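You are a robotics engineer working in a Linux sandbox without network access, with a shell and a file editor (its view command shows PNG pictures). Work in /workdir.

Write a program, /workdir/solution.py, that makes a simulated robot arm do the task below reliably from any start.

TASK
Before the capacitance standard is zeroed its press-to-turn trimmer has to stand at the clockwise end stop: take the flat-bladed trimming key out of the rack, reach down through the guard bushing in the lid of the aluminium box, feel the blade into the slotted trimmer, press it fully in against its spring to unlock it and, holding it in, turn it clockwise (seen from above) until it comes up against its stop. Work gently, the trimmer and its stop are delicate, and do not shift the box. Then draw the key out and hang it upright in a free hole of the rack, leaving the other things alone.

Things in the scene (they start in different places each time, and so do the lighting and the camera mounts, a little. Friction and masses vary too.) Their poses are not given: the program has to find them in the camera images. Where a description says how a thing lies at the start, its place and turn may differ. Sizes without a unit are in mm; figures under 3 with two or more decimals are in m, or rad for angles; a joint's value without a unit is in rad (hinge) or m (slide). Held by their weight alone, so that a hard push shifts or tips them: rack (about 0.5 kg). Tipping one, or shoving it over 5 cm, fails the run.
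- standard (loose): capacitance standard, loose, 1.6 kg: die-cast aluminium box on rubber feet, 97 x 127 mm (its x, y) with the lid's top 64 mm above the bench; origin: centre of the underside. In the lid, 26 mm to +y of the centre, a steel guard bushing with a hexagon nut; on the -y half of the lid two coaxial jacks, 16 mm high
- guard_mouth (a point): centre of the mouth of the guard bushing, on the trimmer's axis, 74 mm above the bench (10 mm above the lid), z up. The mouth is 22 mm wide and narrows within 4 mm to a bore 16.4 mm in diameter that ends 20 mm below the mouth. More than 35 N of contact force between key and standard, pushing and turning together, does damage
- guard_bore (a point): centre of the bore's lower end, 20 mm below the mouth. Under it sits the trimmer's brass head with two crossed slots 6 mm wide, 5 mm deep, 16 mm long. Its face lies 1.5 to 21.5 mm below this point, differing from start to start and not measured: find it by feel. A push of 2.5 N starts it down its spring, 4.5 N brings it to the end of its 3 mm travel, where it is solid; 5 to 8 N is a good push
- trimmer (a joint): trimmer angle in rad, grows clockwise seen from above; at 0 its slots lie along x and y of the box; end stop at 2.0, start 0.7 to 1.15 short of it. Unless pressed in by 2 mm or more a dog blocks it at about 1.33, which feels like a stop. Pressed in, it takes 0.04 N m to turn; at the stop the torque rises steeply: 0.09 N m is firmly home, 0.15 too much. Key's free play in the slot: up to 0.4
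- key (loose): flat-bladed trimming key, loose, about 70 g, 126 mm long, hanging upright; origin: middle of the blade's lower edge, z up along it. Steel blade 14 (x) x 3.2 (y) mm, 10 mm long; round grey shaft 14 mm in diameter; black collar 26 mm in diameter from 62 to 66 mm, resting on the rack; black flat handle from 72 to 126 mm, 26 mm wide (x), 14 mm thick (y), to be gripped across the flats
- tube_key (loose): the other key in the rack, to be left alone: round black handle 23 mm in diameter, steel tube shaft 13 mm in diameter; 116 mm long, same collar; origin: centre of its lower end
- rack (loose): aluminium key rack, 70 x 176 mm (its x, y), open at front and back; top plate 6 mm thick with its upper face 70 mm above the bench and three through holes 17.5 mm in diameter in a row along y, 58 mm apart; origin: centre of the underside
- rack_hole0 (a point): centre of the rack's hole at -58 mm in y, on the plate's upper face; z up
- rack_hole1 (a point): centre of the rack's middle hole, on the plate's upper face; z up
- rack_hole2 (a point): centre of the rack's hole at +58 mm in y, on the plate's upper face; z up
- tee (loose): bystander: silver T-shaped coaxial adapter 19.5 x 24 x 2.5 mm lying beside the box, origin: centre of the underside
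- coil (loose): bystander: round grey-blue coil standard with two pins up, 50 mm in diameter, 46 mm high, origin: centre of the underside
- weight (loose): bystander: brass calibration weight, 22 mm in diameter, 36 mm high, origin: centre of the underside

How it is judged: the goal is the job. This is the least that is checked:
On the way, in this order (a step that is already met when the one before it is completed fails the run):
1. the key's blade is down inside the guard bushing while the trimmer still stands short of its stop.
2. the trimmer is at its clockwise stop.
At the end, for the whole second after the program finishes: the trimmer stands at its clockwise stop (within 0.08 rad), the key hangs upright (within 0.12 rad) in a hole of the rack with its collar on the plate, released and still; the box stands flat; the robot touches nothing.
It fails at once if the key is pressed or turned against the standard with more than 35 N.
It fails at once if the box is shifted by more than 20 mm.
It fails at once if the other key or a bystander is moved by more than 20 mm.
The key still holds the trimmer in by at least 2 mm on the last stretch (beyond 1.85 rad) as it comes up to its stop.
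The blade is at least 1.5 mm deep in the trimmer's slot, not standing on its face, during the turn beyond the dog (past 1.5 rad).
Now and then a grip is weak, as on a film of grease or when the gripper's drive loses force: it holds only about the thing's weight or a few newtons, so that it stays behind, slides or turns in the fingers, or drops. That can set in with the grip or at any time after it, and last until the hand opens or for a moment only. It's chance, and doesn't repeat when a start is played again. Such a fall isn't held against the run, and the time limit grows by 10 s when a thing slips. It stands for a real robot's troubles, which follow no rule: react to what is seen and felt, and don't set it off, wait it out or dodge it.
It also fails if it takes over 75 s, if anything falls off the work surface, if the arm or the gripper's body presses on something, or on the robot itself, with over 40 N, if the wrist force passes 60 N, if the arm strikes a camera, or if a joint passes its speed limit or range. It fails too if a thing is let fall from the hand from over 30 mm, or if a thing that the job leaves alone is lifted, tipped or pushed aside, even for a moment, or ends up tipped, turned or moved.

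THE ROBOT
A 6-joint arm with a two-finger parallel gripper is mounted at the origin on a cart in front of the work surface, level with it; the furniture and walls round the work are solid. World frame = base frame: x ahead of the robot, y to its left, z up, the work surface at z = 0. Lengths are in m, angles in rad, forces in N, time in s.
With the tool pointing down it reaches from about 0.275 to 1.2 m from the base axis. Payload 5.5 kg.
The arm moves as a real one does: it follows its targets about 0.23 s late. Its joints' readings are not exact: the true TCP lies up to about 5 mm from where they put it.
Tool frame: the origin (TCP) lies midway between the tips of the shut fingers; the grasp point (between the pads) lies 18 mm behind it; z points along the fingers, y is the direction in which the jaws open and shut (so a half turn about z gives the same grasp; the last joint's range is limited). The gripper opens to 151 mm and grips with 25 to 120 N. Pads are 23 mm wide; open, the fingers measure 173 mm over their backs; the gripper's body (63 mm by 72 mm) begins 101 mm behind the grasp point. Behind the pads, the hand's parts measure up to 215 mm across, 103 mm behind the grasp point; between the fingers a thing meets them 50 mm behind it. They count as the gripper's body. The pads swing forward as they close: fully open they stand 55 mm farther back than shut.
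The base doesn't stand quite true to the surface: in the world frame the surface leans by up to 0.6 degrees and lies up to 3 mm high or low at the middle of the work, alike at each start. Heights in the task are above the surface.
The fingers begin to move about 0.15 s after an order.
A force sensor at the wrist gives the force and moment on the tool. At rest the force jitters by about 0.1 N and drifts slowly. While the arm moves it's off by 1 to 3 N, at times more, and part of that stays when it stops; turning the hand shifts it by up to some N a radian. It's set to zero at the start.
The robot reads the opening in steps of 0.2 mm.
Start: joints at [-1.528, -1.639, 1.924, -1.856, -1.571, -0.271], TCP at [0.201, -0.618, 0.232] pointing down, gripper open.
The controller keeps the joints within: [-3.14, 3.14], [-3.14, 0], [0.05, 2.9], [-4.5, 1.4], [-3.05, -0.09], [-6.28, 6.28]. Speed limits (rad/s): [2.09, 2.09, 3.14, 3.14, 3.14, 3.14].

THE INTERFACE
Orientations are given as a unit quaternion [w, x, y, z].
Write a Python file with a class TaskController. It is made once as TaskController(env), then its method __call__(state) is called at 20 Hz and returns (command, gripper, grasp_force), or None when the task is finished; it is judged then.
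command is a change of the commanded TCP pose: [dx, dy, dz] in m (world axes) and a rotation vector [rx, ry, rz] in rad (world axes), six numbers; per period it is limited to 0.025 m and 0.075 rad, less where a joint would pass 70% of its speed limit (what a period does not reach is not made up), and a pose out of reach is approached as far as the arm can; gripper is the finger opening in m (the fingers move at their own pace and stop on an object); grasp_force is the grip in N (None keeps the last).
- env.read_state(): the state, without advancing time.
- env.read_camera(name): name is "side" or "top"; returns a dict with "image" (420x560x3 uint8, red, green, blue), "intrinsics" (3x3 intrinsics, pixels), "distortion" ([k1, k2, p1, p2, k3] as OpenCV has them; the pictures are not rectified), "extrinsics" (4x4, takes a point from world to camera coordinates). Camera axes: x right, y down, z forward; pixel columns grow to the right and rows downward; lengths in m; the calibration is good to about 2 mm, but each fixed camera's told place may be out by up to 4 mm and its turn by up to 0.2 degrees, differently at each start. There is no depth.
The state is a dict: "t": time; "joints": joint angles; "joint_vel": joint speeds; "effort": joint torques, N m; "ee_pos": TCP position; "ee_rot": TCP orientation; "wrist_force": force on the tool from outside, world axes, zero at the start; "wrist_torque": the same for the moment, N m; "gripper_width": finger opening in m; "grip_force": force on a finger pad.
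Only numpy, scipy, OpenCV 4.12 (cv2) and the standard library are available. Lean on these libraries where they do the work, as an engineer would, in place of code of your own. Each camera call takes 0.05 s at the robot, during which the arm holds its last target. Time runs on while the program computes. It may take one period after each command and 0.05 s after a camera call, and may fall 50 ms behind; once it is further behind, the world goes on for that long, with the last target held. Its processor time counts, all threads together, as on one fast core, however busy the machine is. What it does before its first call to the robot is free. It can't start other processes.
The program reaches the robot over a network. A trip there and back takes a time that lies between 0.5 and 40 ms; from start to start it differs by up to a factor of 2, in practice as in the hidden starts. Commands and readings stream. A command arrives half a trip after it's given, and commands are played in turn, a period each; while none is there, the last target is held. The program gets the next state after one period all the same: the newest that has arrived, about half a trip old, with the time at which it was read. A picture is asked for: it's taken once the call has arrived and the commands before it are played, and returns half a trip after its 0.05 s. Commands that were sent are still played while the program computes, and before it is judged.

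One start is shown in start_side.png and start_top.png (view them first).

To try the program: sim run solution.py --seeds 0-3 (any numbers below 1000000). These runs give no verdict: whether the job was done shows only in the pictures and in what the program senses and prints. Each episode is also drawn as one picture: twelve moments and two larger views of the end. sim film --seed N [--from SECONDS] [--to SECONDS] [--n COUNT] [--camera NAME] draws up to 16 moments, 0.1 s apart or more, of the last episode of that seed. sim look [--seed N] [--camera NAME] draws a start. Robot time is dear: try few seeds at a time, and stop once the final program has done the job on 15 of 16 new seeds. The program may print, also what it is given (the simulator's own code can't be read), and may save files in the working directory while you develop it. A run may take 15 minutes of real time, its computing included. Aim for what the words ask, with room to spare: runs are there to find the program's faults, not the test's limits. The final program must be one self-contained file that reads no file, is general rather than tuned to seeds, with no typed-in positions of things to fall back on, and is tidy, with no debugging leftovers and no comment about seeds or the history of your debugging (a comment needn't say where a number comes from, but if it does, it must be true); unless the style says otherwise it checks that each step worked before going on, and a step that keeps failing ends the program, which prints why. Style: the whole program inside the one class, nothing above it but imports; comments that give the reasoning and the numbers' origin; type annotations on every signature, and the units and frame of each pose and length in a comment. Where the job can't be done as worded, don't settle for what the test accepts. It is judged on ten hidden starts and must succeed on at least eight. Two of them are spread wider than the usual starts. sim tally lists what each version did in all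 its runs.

View /workdir/start_side.png

View /workdir/start_top.png

```bash
cd /workdir; ls -la; sim --help; sim run --help; sim look --help; sim film --help; nproc; python3 -c "import matplotlib; print(matplotlib.__version__)"
```

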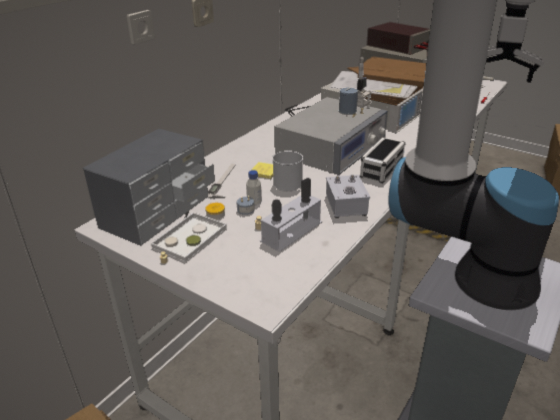

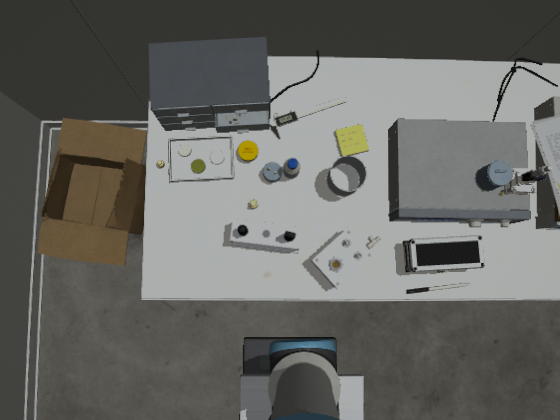

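```text
total 520
drwxr-xr-x  3 agent agent   4096 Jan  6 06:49 .
drwxr-xr-x 23 root  root    4096 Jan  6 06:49 ..
drwxr-xr-x  2 agent agent   4096 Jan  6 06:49 pics
-rw-r--r--  1 agent agent 279515 Jan  1  1970 start_side.png
-rw-r--r--  1 agent agent 234637 Jan  1  1970 start_top.png
usage: sim [-h] {run,look,film,tally} ...

positional arguments:
  {run,look,film,tally}

options:
  -h, --help            show this help message and exit
usage: sim run [-h] [--seeds SEEDS] [--film] program

positional arguments:
  program

options:
  -h, --help     show this help message and exit
  --seeds SEEDS
  --film
usage: sim look [-h] [--seed SEED] [--camera CAMERA]

options:
  -h, --help       show this help message and exit
  --seed SEED
  --camera CAMERA
usage: sim film [-h] [--seed SEED] [--from START] [--to STOP] [--n N]
                [--camera CAMERA]

options:
  -h, --help       show this help message and exit
  --seed SEED
  --from START
  --to STOP
  --n N
  --camera CAMERA
4
Traceback (most recent call last):
  File "<string>", line 1, in <module>
    import matplotlib; print(matplotlib.__version__)
    ^^^^^^^^^^^^^^^^^
ModuleNotFoundError: No module named 'matplotlib'
```

```bash
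cd /workdir; for s in 0 1 2; do sim look --seed $s; done; ls -la pics; sim tally; python3 -c "import cv2,scipy,numpy,sys;print(cv2.__version__,scipy.__version__,numpy.__version__,sys.version)"; pip list 2>/dev/null
```

```text
picture: /workdir/pics/look_1.png
picture: /workdir/pics/look_2.png
picture: /workdir/pics/look_3.png
total 832
drwxr-xr-x 2 agent agent   4096 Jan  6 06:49 .
drwxr-xr-x 3 agent agent   4096 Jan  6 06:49 ..
-rw-r--r-- 1 agent agent 276076 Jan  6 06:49 look_1.png
-rw-r--r-- 1 agent agent 278101 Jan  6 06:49 look_2.png
-rw-r--r-- 1 agent agent 284235 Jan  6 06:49 look_3.png
no runs yet
4.12.0 1.16.1 2.3.5 3.13.15 (main, Aug  5 2026, 12:25:43) [GCC 15.3.0]
```

```bash
cd /workdir; mkdir -p data; cat > probe.py <<'E'
import numpy as np, pickle, os, time
class TaskController:
    def __init__(self, env):
        self.env=env
    def __call__(self, s):
        d={'s':s}
        for c in ('top','side'):
            d[c]=[self.env.read_camera(c) for _ in range(2)]
        n=len(os.listdir('/workdir/data'))
        pickle.dump(d,open('/workdir/data/p%03d_%d.pkl'%(n,os.getpid()),'wb'))
        np.set_printoptions(precision=4,suppress=True)
        print(n,s)
        for c in ('top','side'):
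            print({k:v for k,v in d[c][0].items() if k!='image'})
        return None
E
sim run probe.py --seeds 0-1; ls data pics
```

```text
seed 0: ran (1.57 s)
  peaks (forces smoothed over 0.04 s; joint_speed as a share of its limit): {'wrist_N': 0.04, 'joint_speed': 0.0}
  printed:
    0 {'t': 0.0, 'joints': array([-1.528 , -1.6387,  1.9242, -1.8563, -1.5708, -0.2711]), 'joint_vel': array([ 0.0011, -0.0007, -0.0019, -0.0012, -0.0019, -0.0001]), 'effort': array([  0.2405, -40.3368, -47.1967,  -4.5427,   0.0211,   0.0061]), 'ee_pos': array([ 0.2006, -0.6183,  0.232 ]), 'ee_rot': array([-0.    ,  0.8089, -0.5879, -0.    ]), 'wrist_force': array([0., 0., 0.]), 'wrist_torque': array([-0.    , -0.0006,  0.0004]), 'grip_force': 0.0, 'gripper_width': 0.150903}
    {'intrinsics': array([[523.1083,   0.    , 277.0649],
           [  0.    , 523.1083, 206.1388],
           [  0.    ,   0.    ,   1.    ]]), 'distortion': array([-0.0727,  0.    ,  0.    ,  0.    ,  0.    ]), 'extrinsics': array([[ 0.0041, -1.    ,  0.0016,  0.0927],
           [-0.9937, -0.0042, -0.1123,  0.576 ],
           [ 0.1123, -0.0011, -0.9937,  1.3225],
           [ 0.    ,  0.    ,  0.    ,  1.    ]])}
    {'intrinsics': array([[502.6104,   0.    , 278.6005],
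           [  0.    , 502.6104, 201.0528],
           [  0.    ,   0.    ,   1.    ]]), 'distortion': array([-0.0587,  0.    ,  0.    ,  0.    ,  0.    ]), 'extrinsics': array([[-0.8271, -0.5619, -0.0094,  0.4944],
           [-0.2789,  0.425 , -0.8611,  0.1893],
           [ 0.4879, -0.7096, -0.5083,  1.1471],
           [ 0.    ,  0.    ,  0.    ,  1.    ]])}
seed 1: ran (1.57 s)
  peaks (forces smoothed over 0.04 s; joint_speed as a share of its limit): {'wrist_N': 0.04, 'joint_speed': 0.0}
  printed:
    1 {'t': 0.0, 'joints': array([-1.528 , -1.6387,  1.9242, -1.8563, -1.5708, -0.271 ]), 'joint_vel': array([-0.0005,  0.0004, -0.0016, -0.0004,  0.0025,  0.0019]), 'effort': array([  0.2438, -40.3565, -47.1892,  -4.5405,   0.0377,   0.0141]), 'ee_pos': array([ 0.2006, -0.6183,  0.232 ]), 'ee_rot': array([ 0.    ,  0.8089, -0.5879,  0.    ]), 'wrist_force': array([0., 0., 0.]), 'wrist_torque': array([0.0067, 0.0045, 0.0025]), 'grip_force': 0.0, 'gripper_width': 0.150903}
    {'intrinsics': array([[523.1083,   0.    , 277.0649],
           [  0.    , 523.1083, 206.1388],
           [  0.    ,   0.    ,   1.    ]]), 'distortion': array([-0.0727,  0.    ,  0.    ,  0.    ,  0.    ]), 'extrinsics': array([[-0.0193, -0.9998,  0.0057,  0.0854],
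           [-0.996 ,  0.0187, -0.0877,  0.5431],
           [ 0.0876, -0.0074, -0.9961,  1.3338],
           [ 0.    ,  0.    ,  0.    ,  1.    ]])}
    {'intrinsics': array([[502.6104,   0.    , 278.6005],
           [  0.    , 502.6104, 201.0528],
           [  0.    ,   0.    ,   1.    ]]), 'distortion': array([-0.0587,  0.    ,  0.    ,  0.    ,  0.    ]), 'extrinsics': array([[-0.8364, -0.5481, -0.0023,  0.4919],
           [-0.2872,  0.4418, -0.8499,  0.1853],
           [ 0.4669, -0.7102, -0.527 ,  1.1671],
           [ 0.    ,  0.    ,  0.    ,  1.    ]])}
2 run
data:
p000_915.pkl
p001_916.pkl

pics:
look_1.png
look_2.png
look_3.png
```

```bash
cd /workdir; sed -i '/print/d' probe.py; sed -i '/^        for c in (.top.,.side.):$/{N;/return None/s/.*\n//}' probe.py; cat probe.py; sim run probe.py --seeds 2-15 | tail -4; ls data
cat > view.py <<'E'
import pickle,glob,cv2,numpy as np
fs=sorted(glob.glob('data/p*.pkl'))
D=[pickle.load(open(f,'rb')) for f in fs]
for k in range(0,len(D),4):
    T=[cv2.resize(d['top'][0]['image'][130:330,170:450,::-1],None,fx=3,fy=3,interpolation=cv2.INTER_CUBIC) for d in D[k:k+4]]
    cv2.imwrite(f'pics/top{k}.png',np.vstack([np.hstack(T[:2]),np.hstack(T[2:])]))
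    T=[cv2.resize(d['side'][0]['image'][110:310,170:450,::-1],None,fx=3,fy=3,interpolation=cv2.INTER_CUBIC) for d in D[k:k+4]]
    cv2.imwrite(f'pics/side{k}.png',np.vstack([np.hstack(T[:2]),np.hstack(T[2:])]))
E
python3 view.py
```

```text
import numpy as np, pickle, os, time
class TaskController:
    def __init__(self, env):
        self.env=env
    def __call__(self, s):
        d={'s':s}
        for c in ('top','side'):
            d[c]=[self.env.read_camera(c) for _ in range(2)]
        n=len(os.listdir('/workdir/data'))
        pickle.dump(d,open('/workdir/data/p%03d_%d.pkl'%(n,os.getpid()),'wb'))
        return None
  peaks (forces smoothed over 0.04 s; joint_speed as a share of its limit): {'wrist_N': 0.04, 'joint_speed': 0.0}
seed 15: ran (1.55 s)
  peaks (forces smoothed over 0.04 s; joint_speed as a share of its limit): {'wrist_N': 0.04, 'joint_speed': 0.0}
14 run
p000_915.pkl
p001_916.pkl
p002_956.pkl
p003_957.pkl
p004_961.pkl
p005_960.pkl
p006_990.pkl
p007_993.pkl
p008_996.pkl
p009_1004.pkl
p010_1022.pkl
p011_1025.pkl
p012_1028.pkl
p013_1036.pkl
p014_1054.pkl
p015_1057.pkl
```

View /workdir/pics/top0.png

View /workdir/pics/side0.png

View /workdir/pics/top4.png

View /workdir/pics/top8.png

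View /workdir/pics/top12.png

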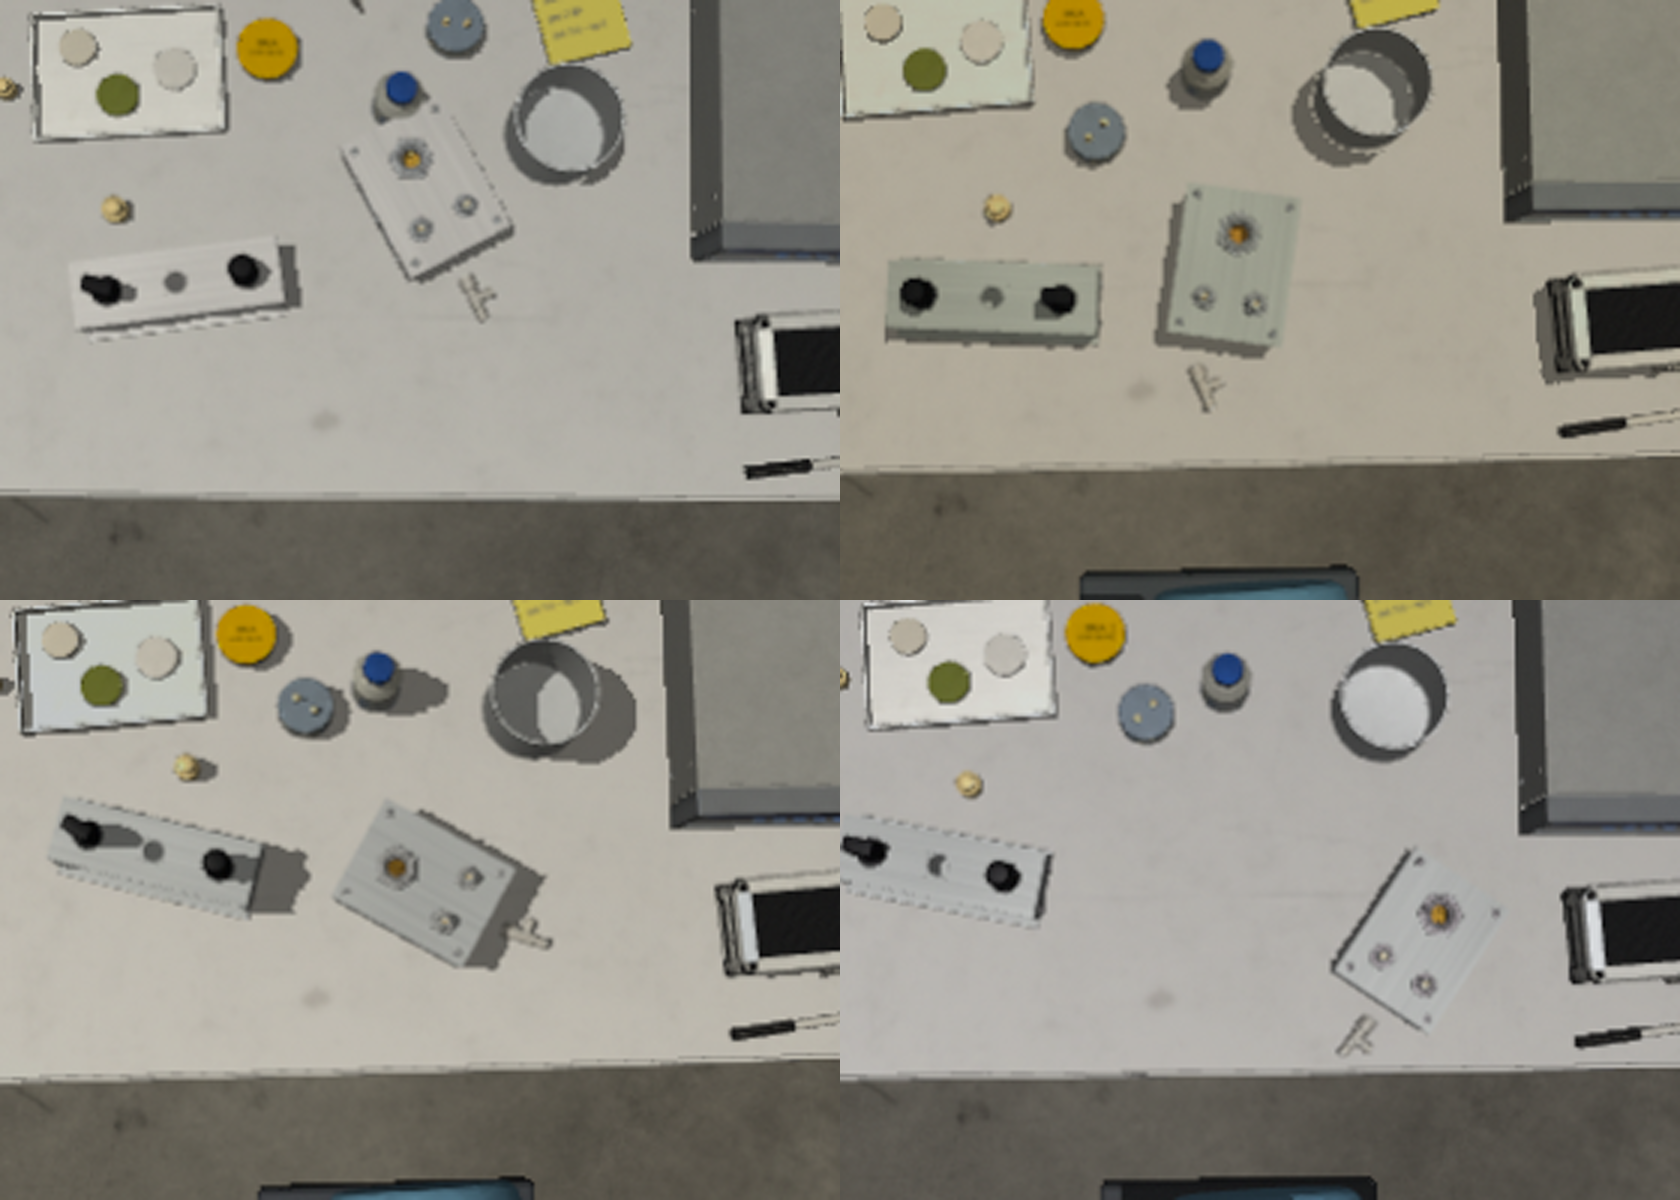

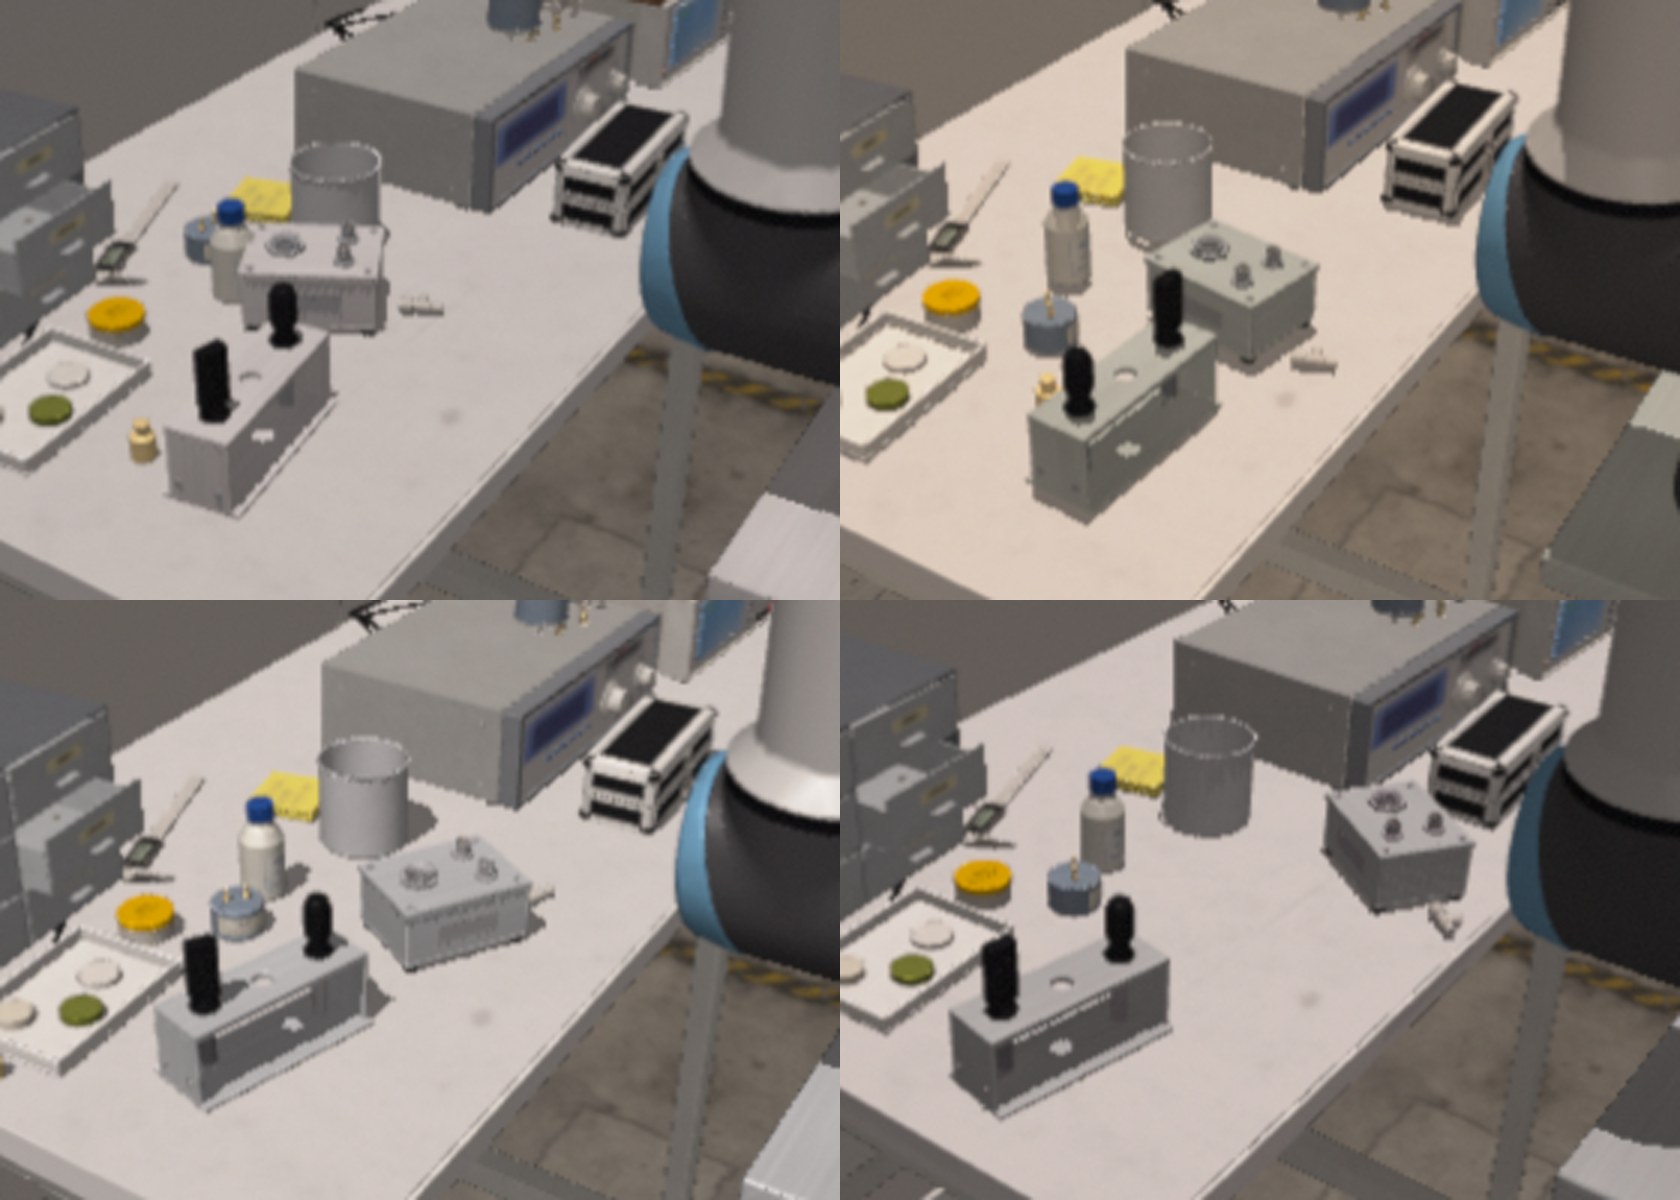

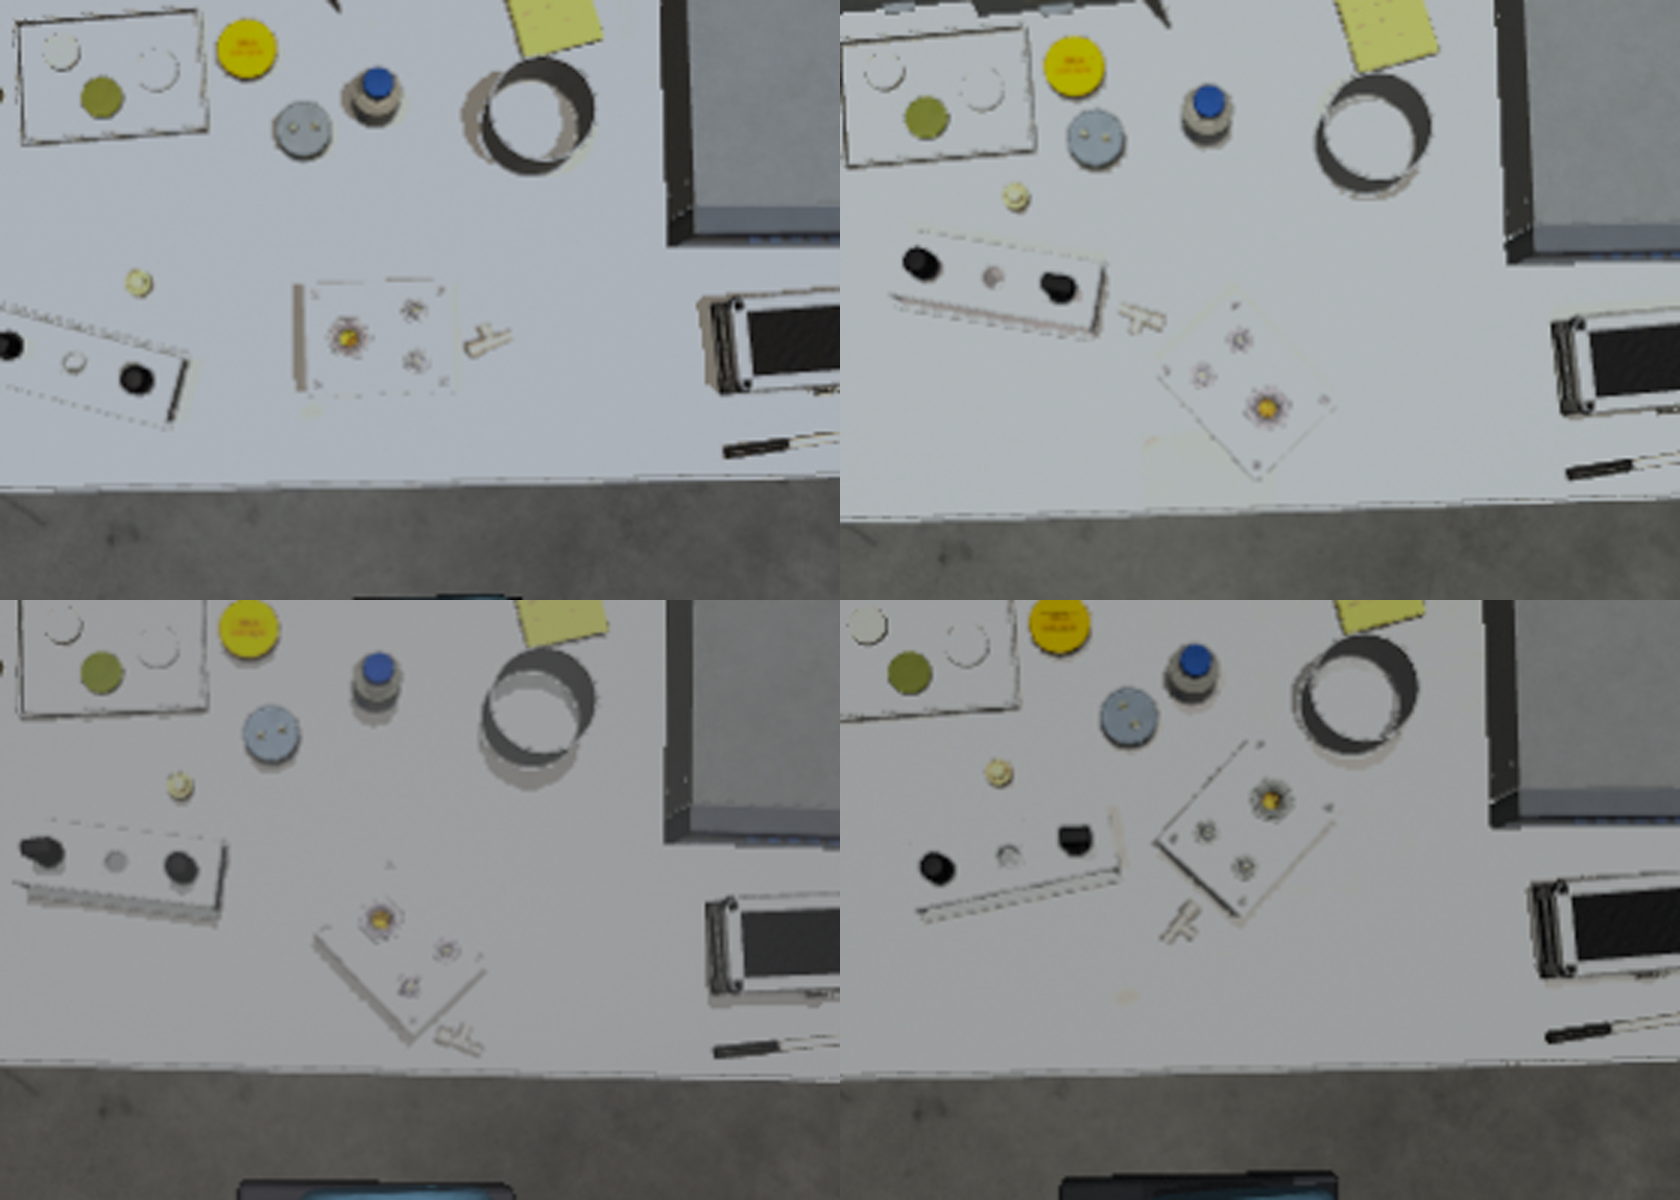

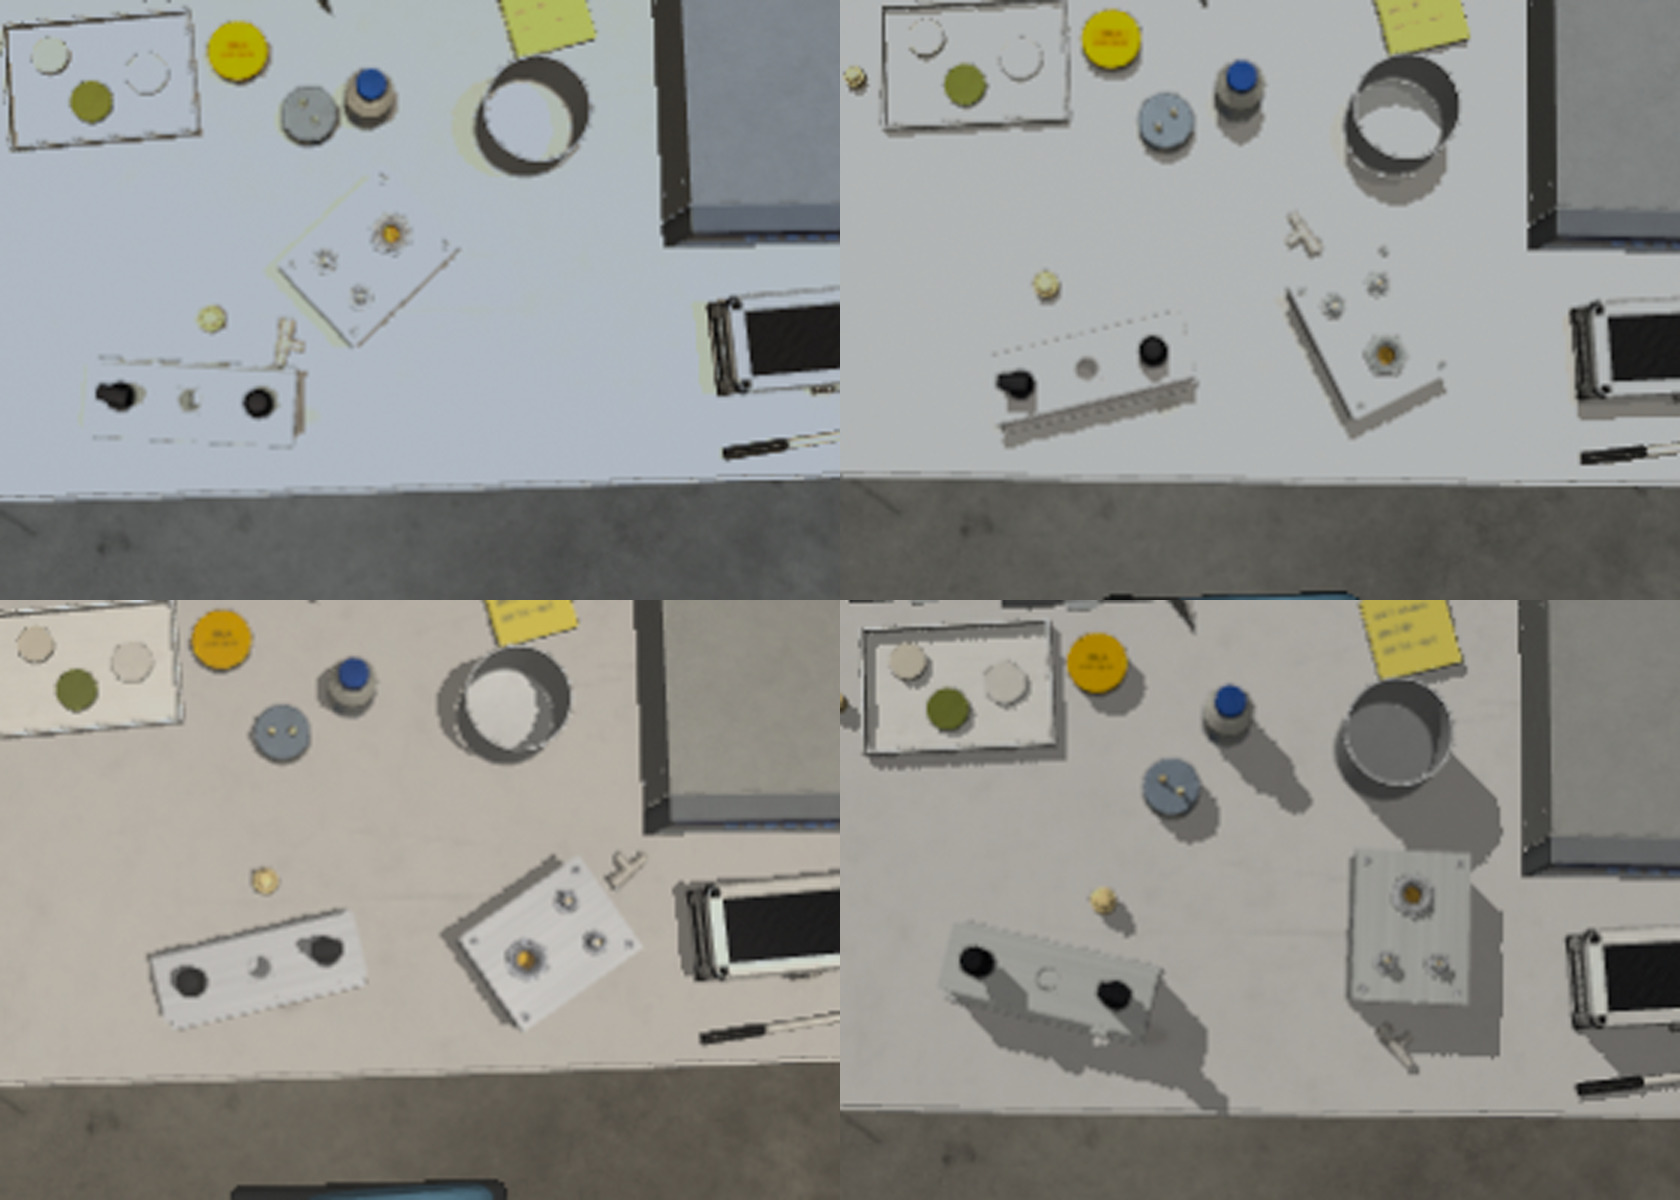

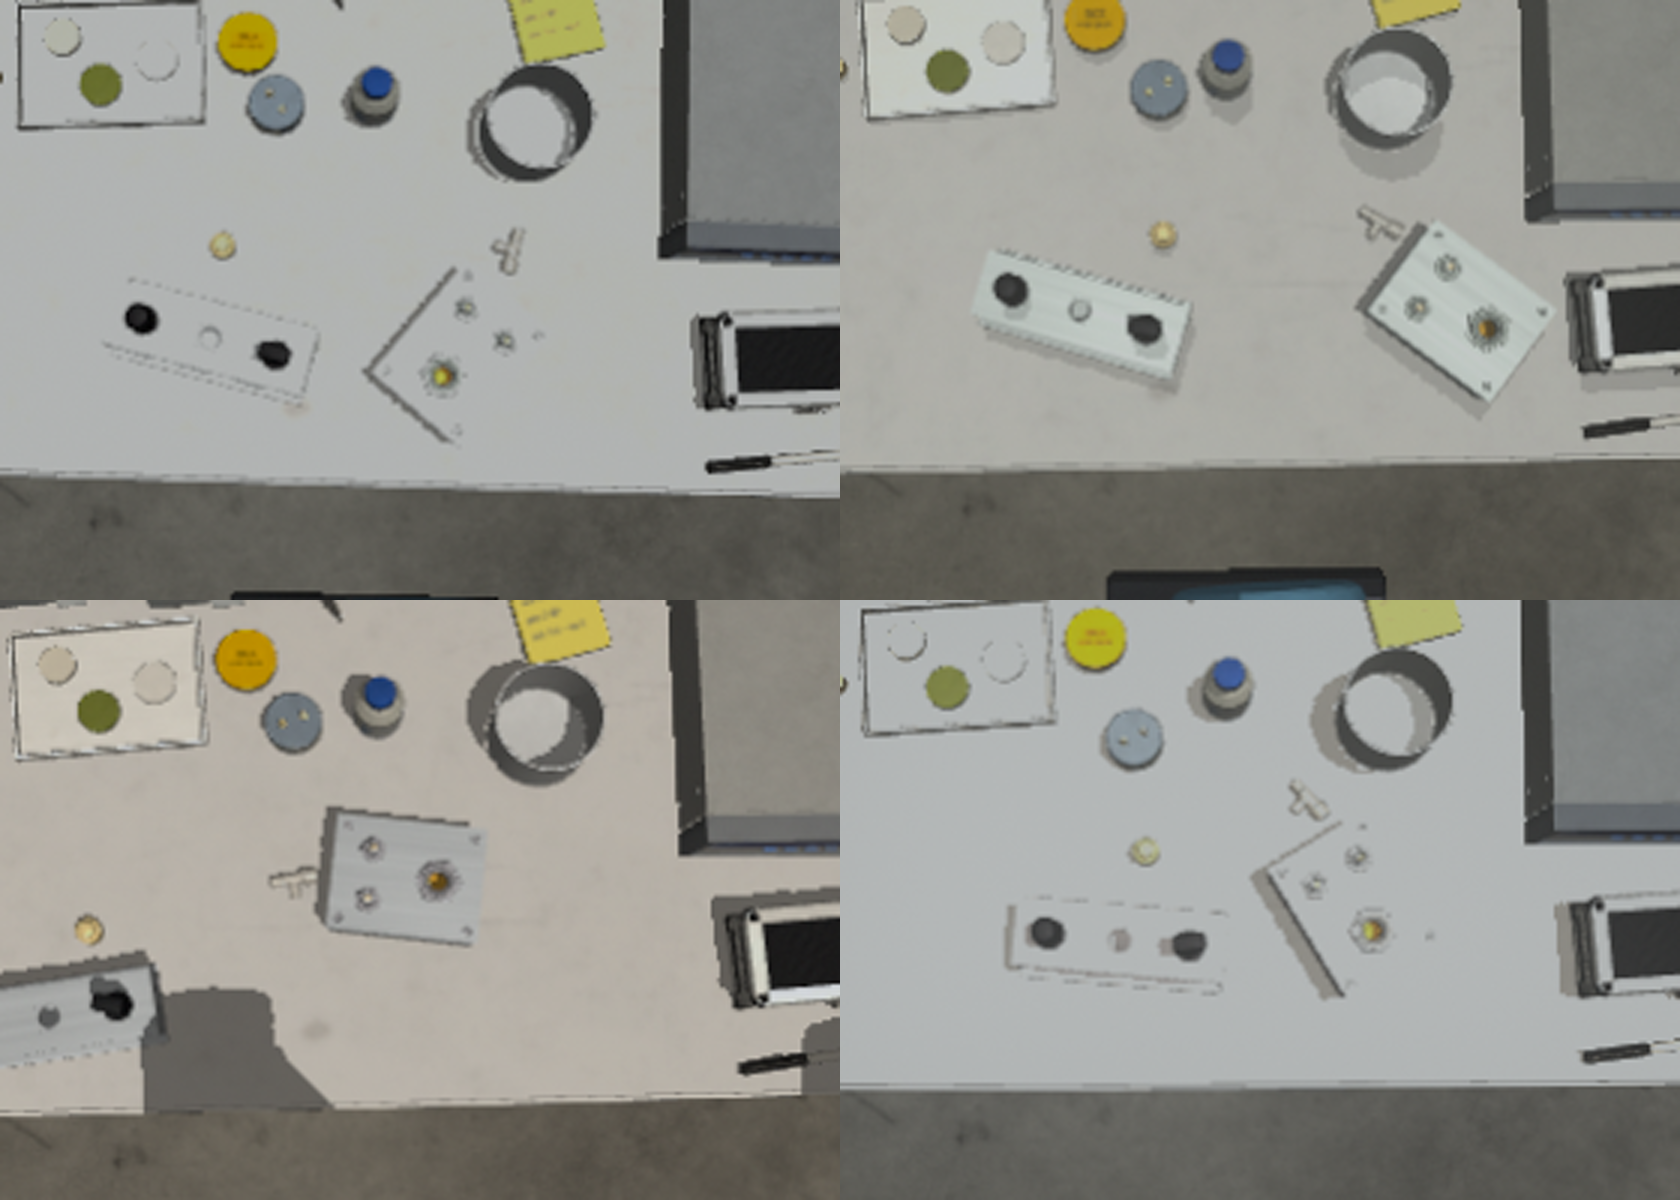

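```bash
cd /workdir; cat > view2.py <<'E'
import pickle,glob,cv2,numpy as np
fs=sorted(glob.glob('data/p*.pkl'))
D=[pickle.load(open(f,'rb')) for f in fs]
for d in D:
    o=[]
    for c in('top','side'):
        E=d[c][0]['extrinsics']; o.append(-E[:3,:3].T@E[:3,3])
        a=d[c][0]['image'].astype(float);b=d[c][1]['image'].astype(float)
        o.append([(a-b).std()/1.414])
    print(np.round(np.concatenate(o),3))
T=[cv2.resize(d['side'][0]['image'][150:290,200:400,::-1],None,fx=3,fy=3,interpolation=cv2.INTER_NEAREST) for d in D[4:16]]
cv2.imwrite('pics/a.png',np.vstack([np.hstack(T[i:i+3]) for i in range(0,12,3)]))
E
python3 view2.py
```

View /workdir/pics/a.png

```text
[ 0.423  0.097  1.379  0.468 -0.098  1.011  0.751  0.662]
[ 0.426  0.085  1.376  0.474 -0.08   1.017  0.774  0.654]
[ 0.41   0.079  1.402  0.481 -0.076  1.01   0.768  0.642]
[ 0.426  0.078  1.398  0.472 -0.098  1.007  0.765  0.689]
[ 0.401  0.084  1.403  0.482 -0.068  1.007  0.758  0.685]
[ 0.427  0.084  1.373  0.47  -0.091  1.019  0.774  0.673]
[ 0.41   0.065  1.402  0.483 -0.094  1.004  0.773  0.679]
[ 0.428  0.095  1.372  0.501 -0.096  0.991  0.744  0.638]
[ 0.4    0.092  1.393  0.476 -0.069  1.021  0.766  0.643]
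[ 0.398  0.078  1.399  0.473 -0.079  0.991  0.758  0.638]
[ 0.414  0.082  1.406  0.46  -0.083  1.03   0.749  0.637]
[ 0.403  0.083  1.373  0.48  -0.093  1.009  0.754  0.643]
[ 0.407  0.076  1.405  0.48  -0.074  0.999  0.769  0.67 ]
[ 0.425  0.069  1.381  0.464 -0.071  0.994  0.753  0.659]
[ 0.401  0.078  1.373  0.463 -0.065  1.026  0.755  0.677]
[ 0.404  0.069  1.372  0.468 -0.065  0.994  0.768  0.706]
```

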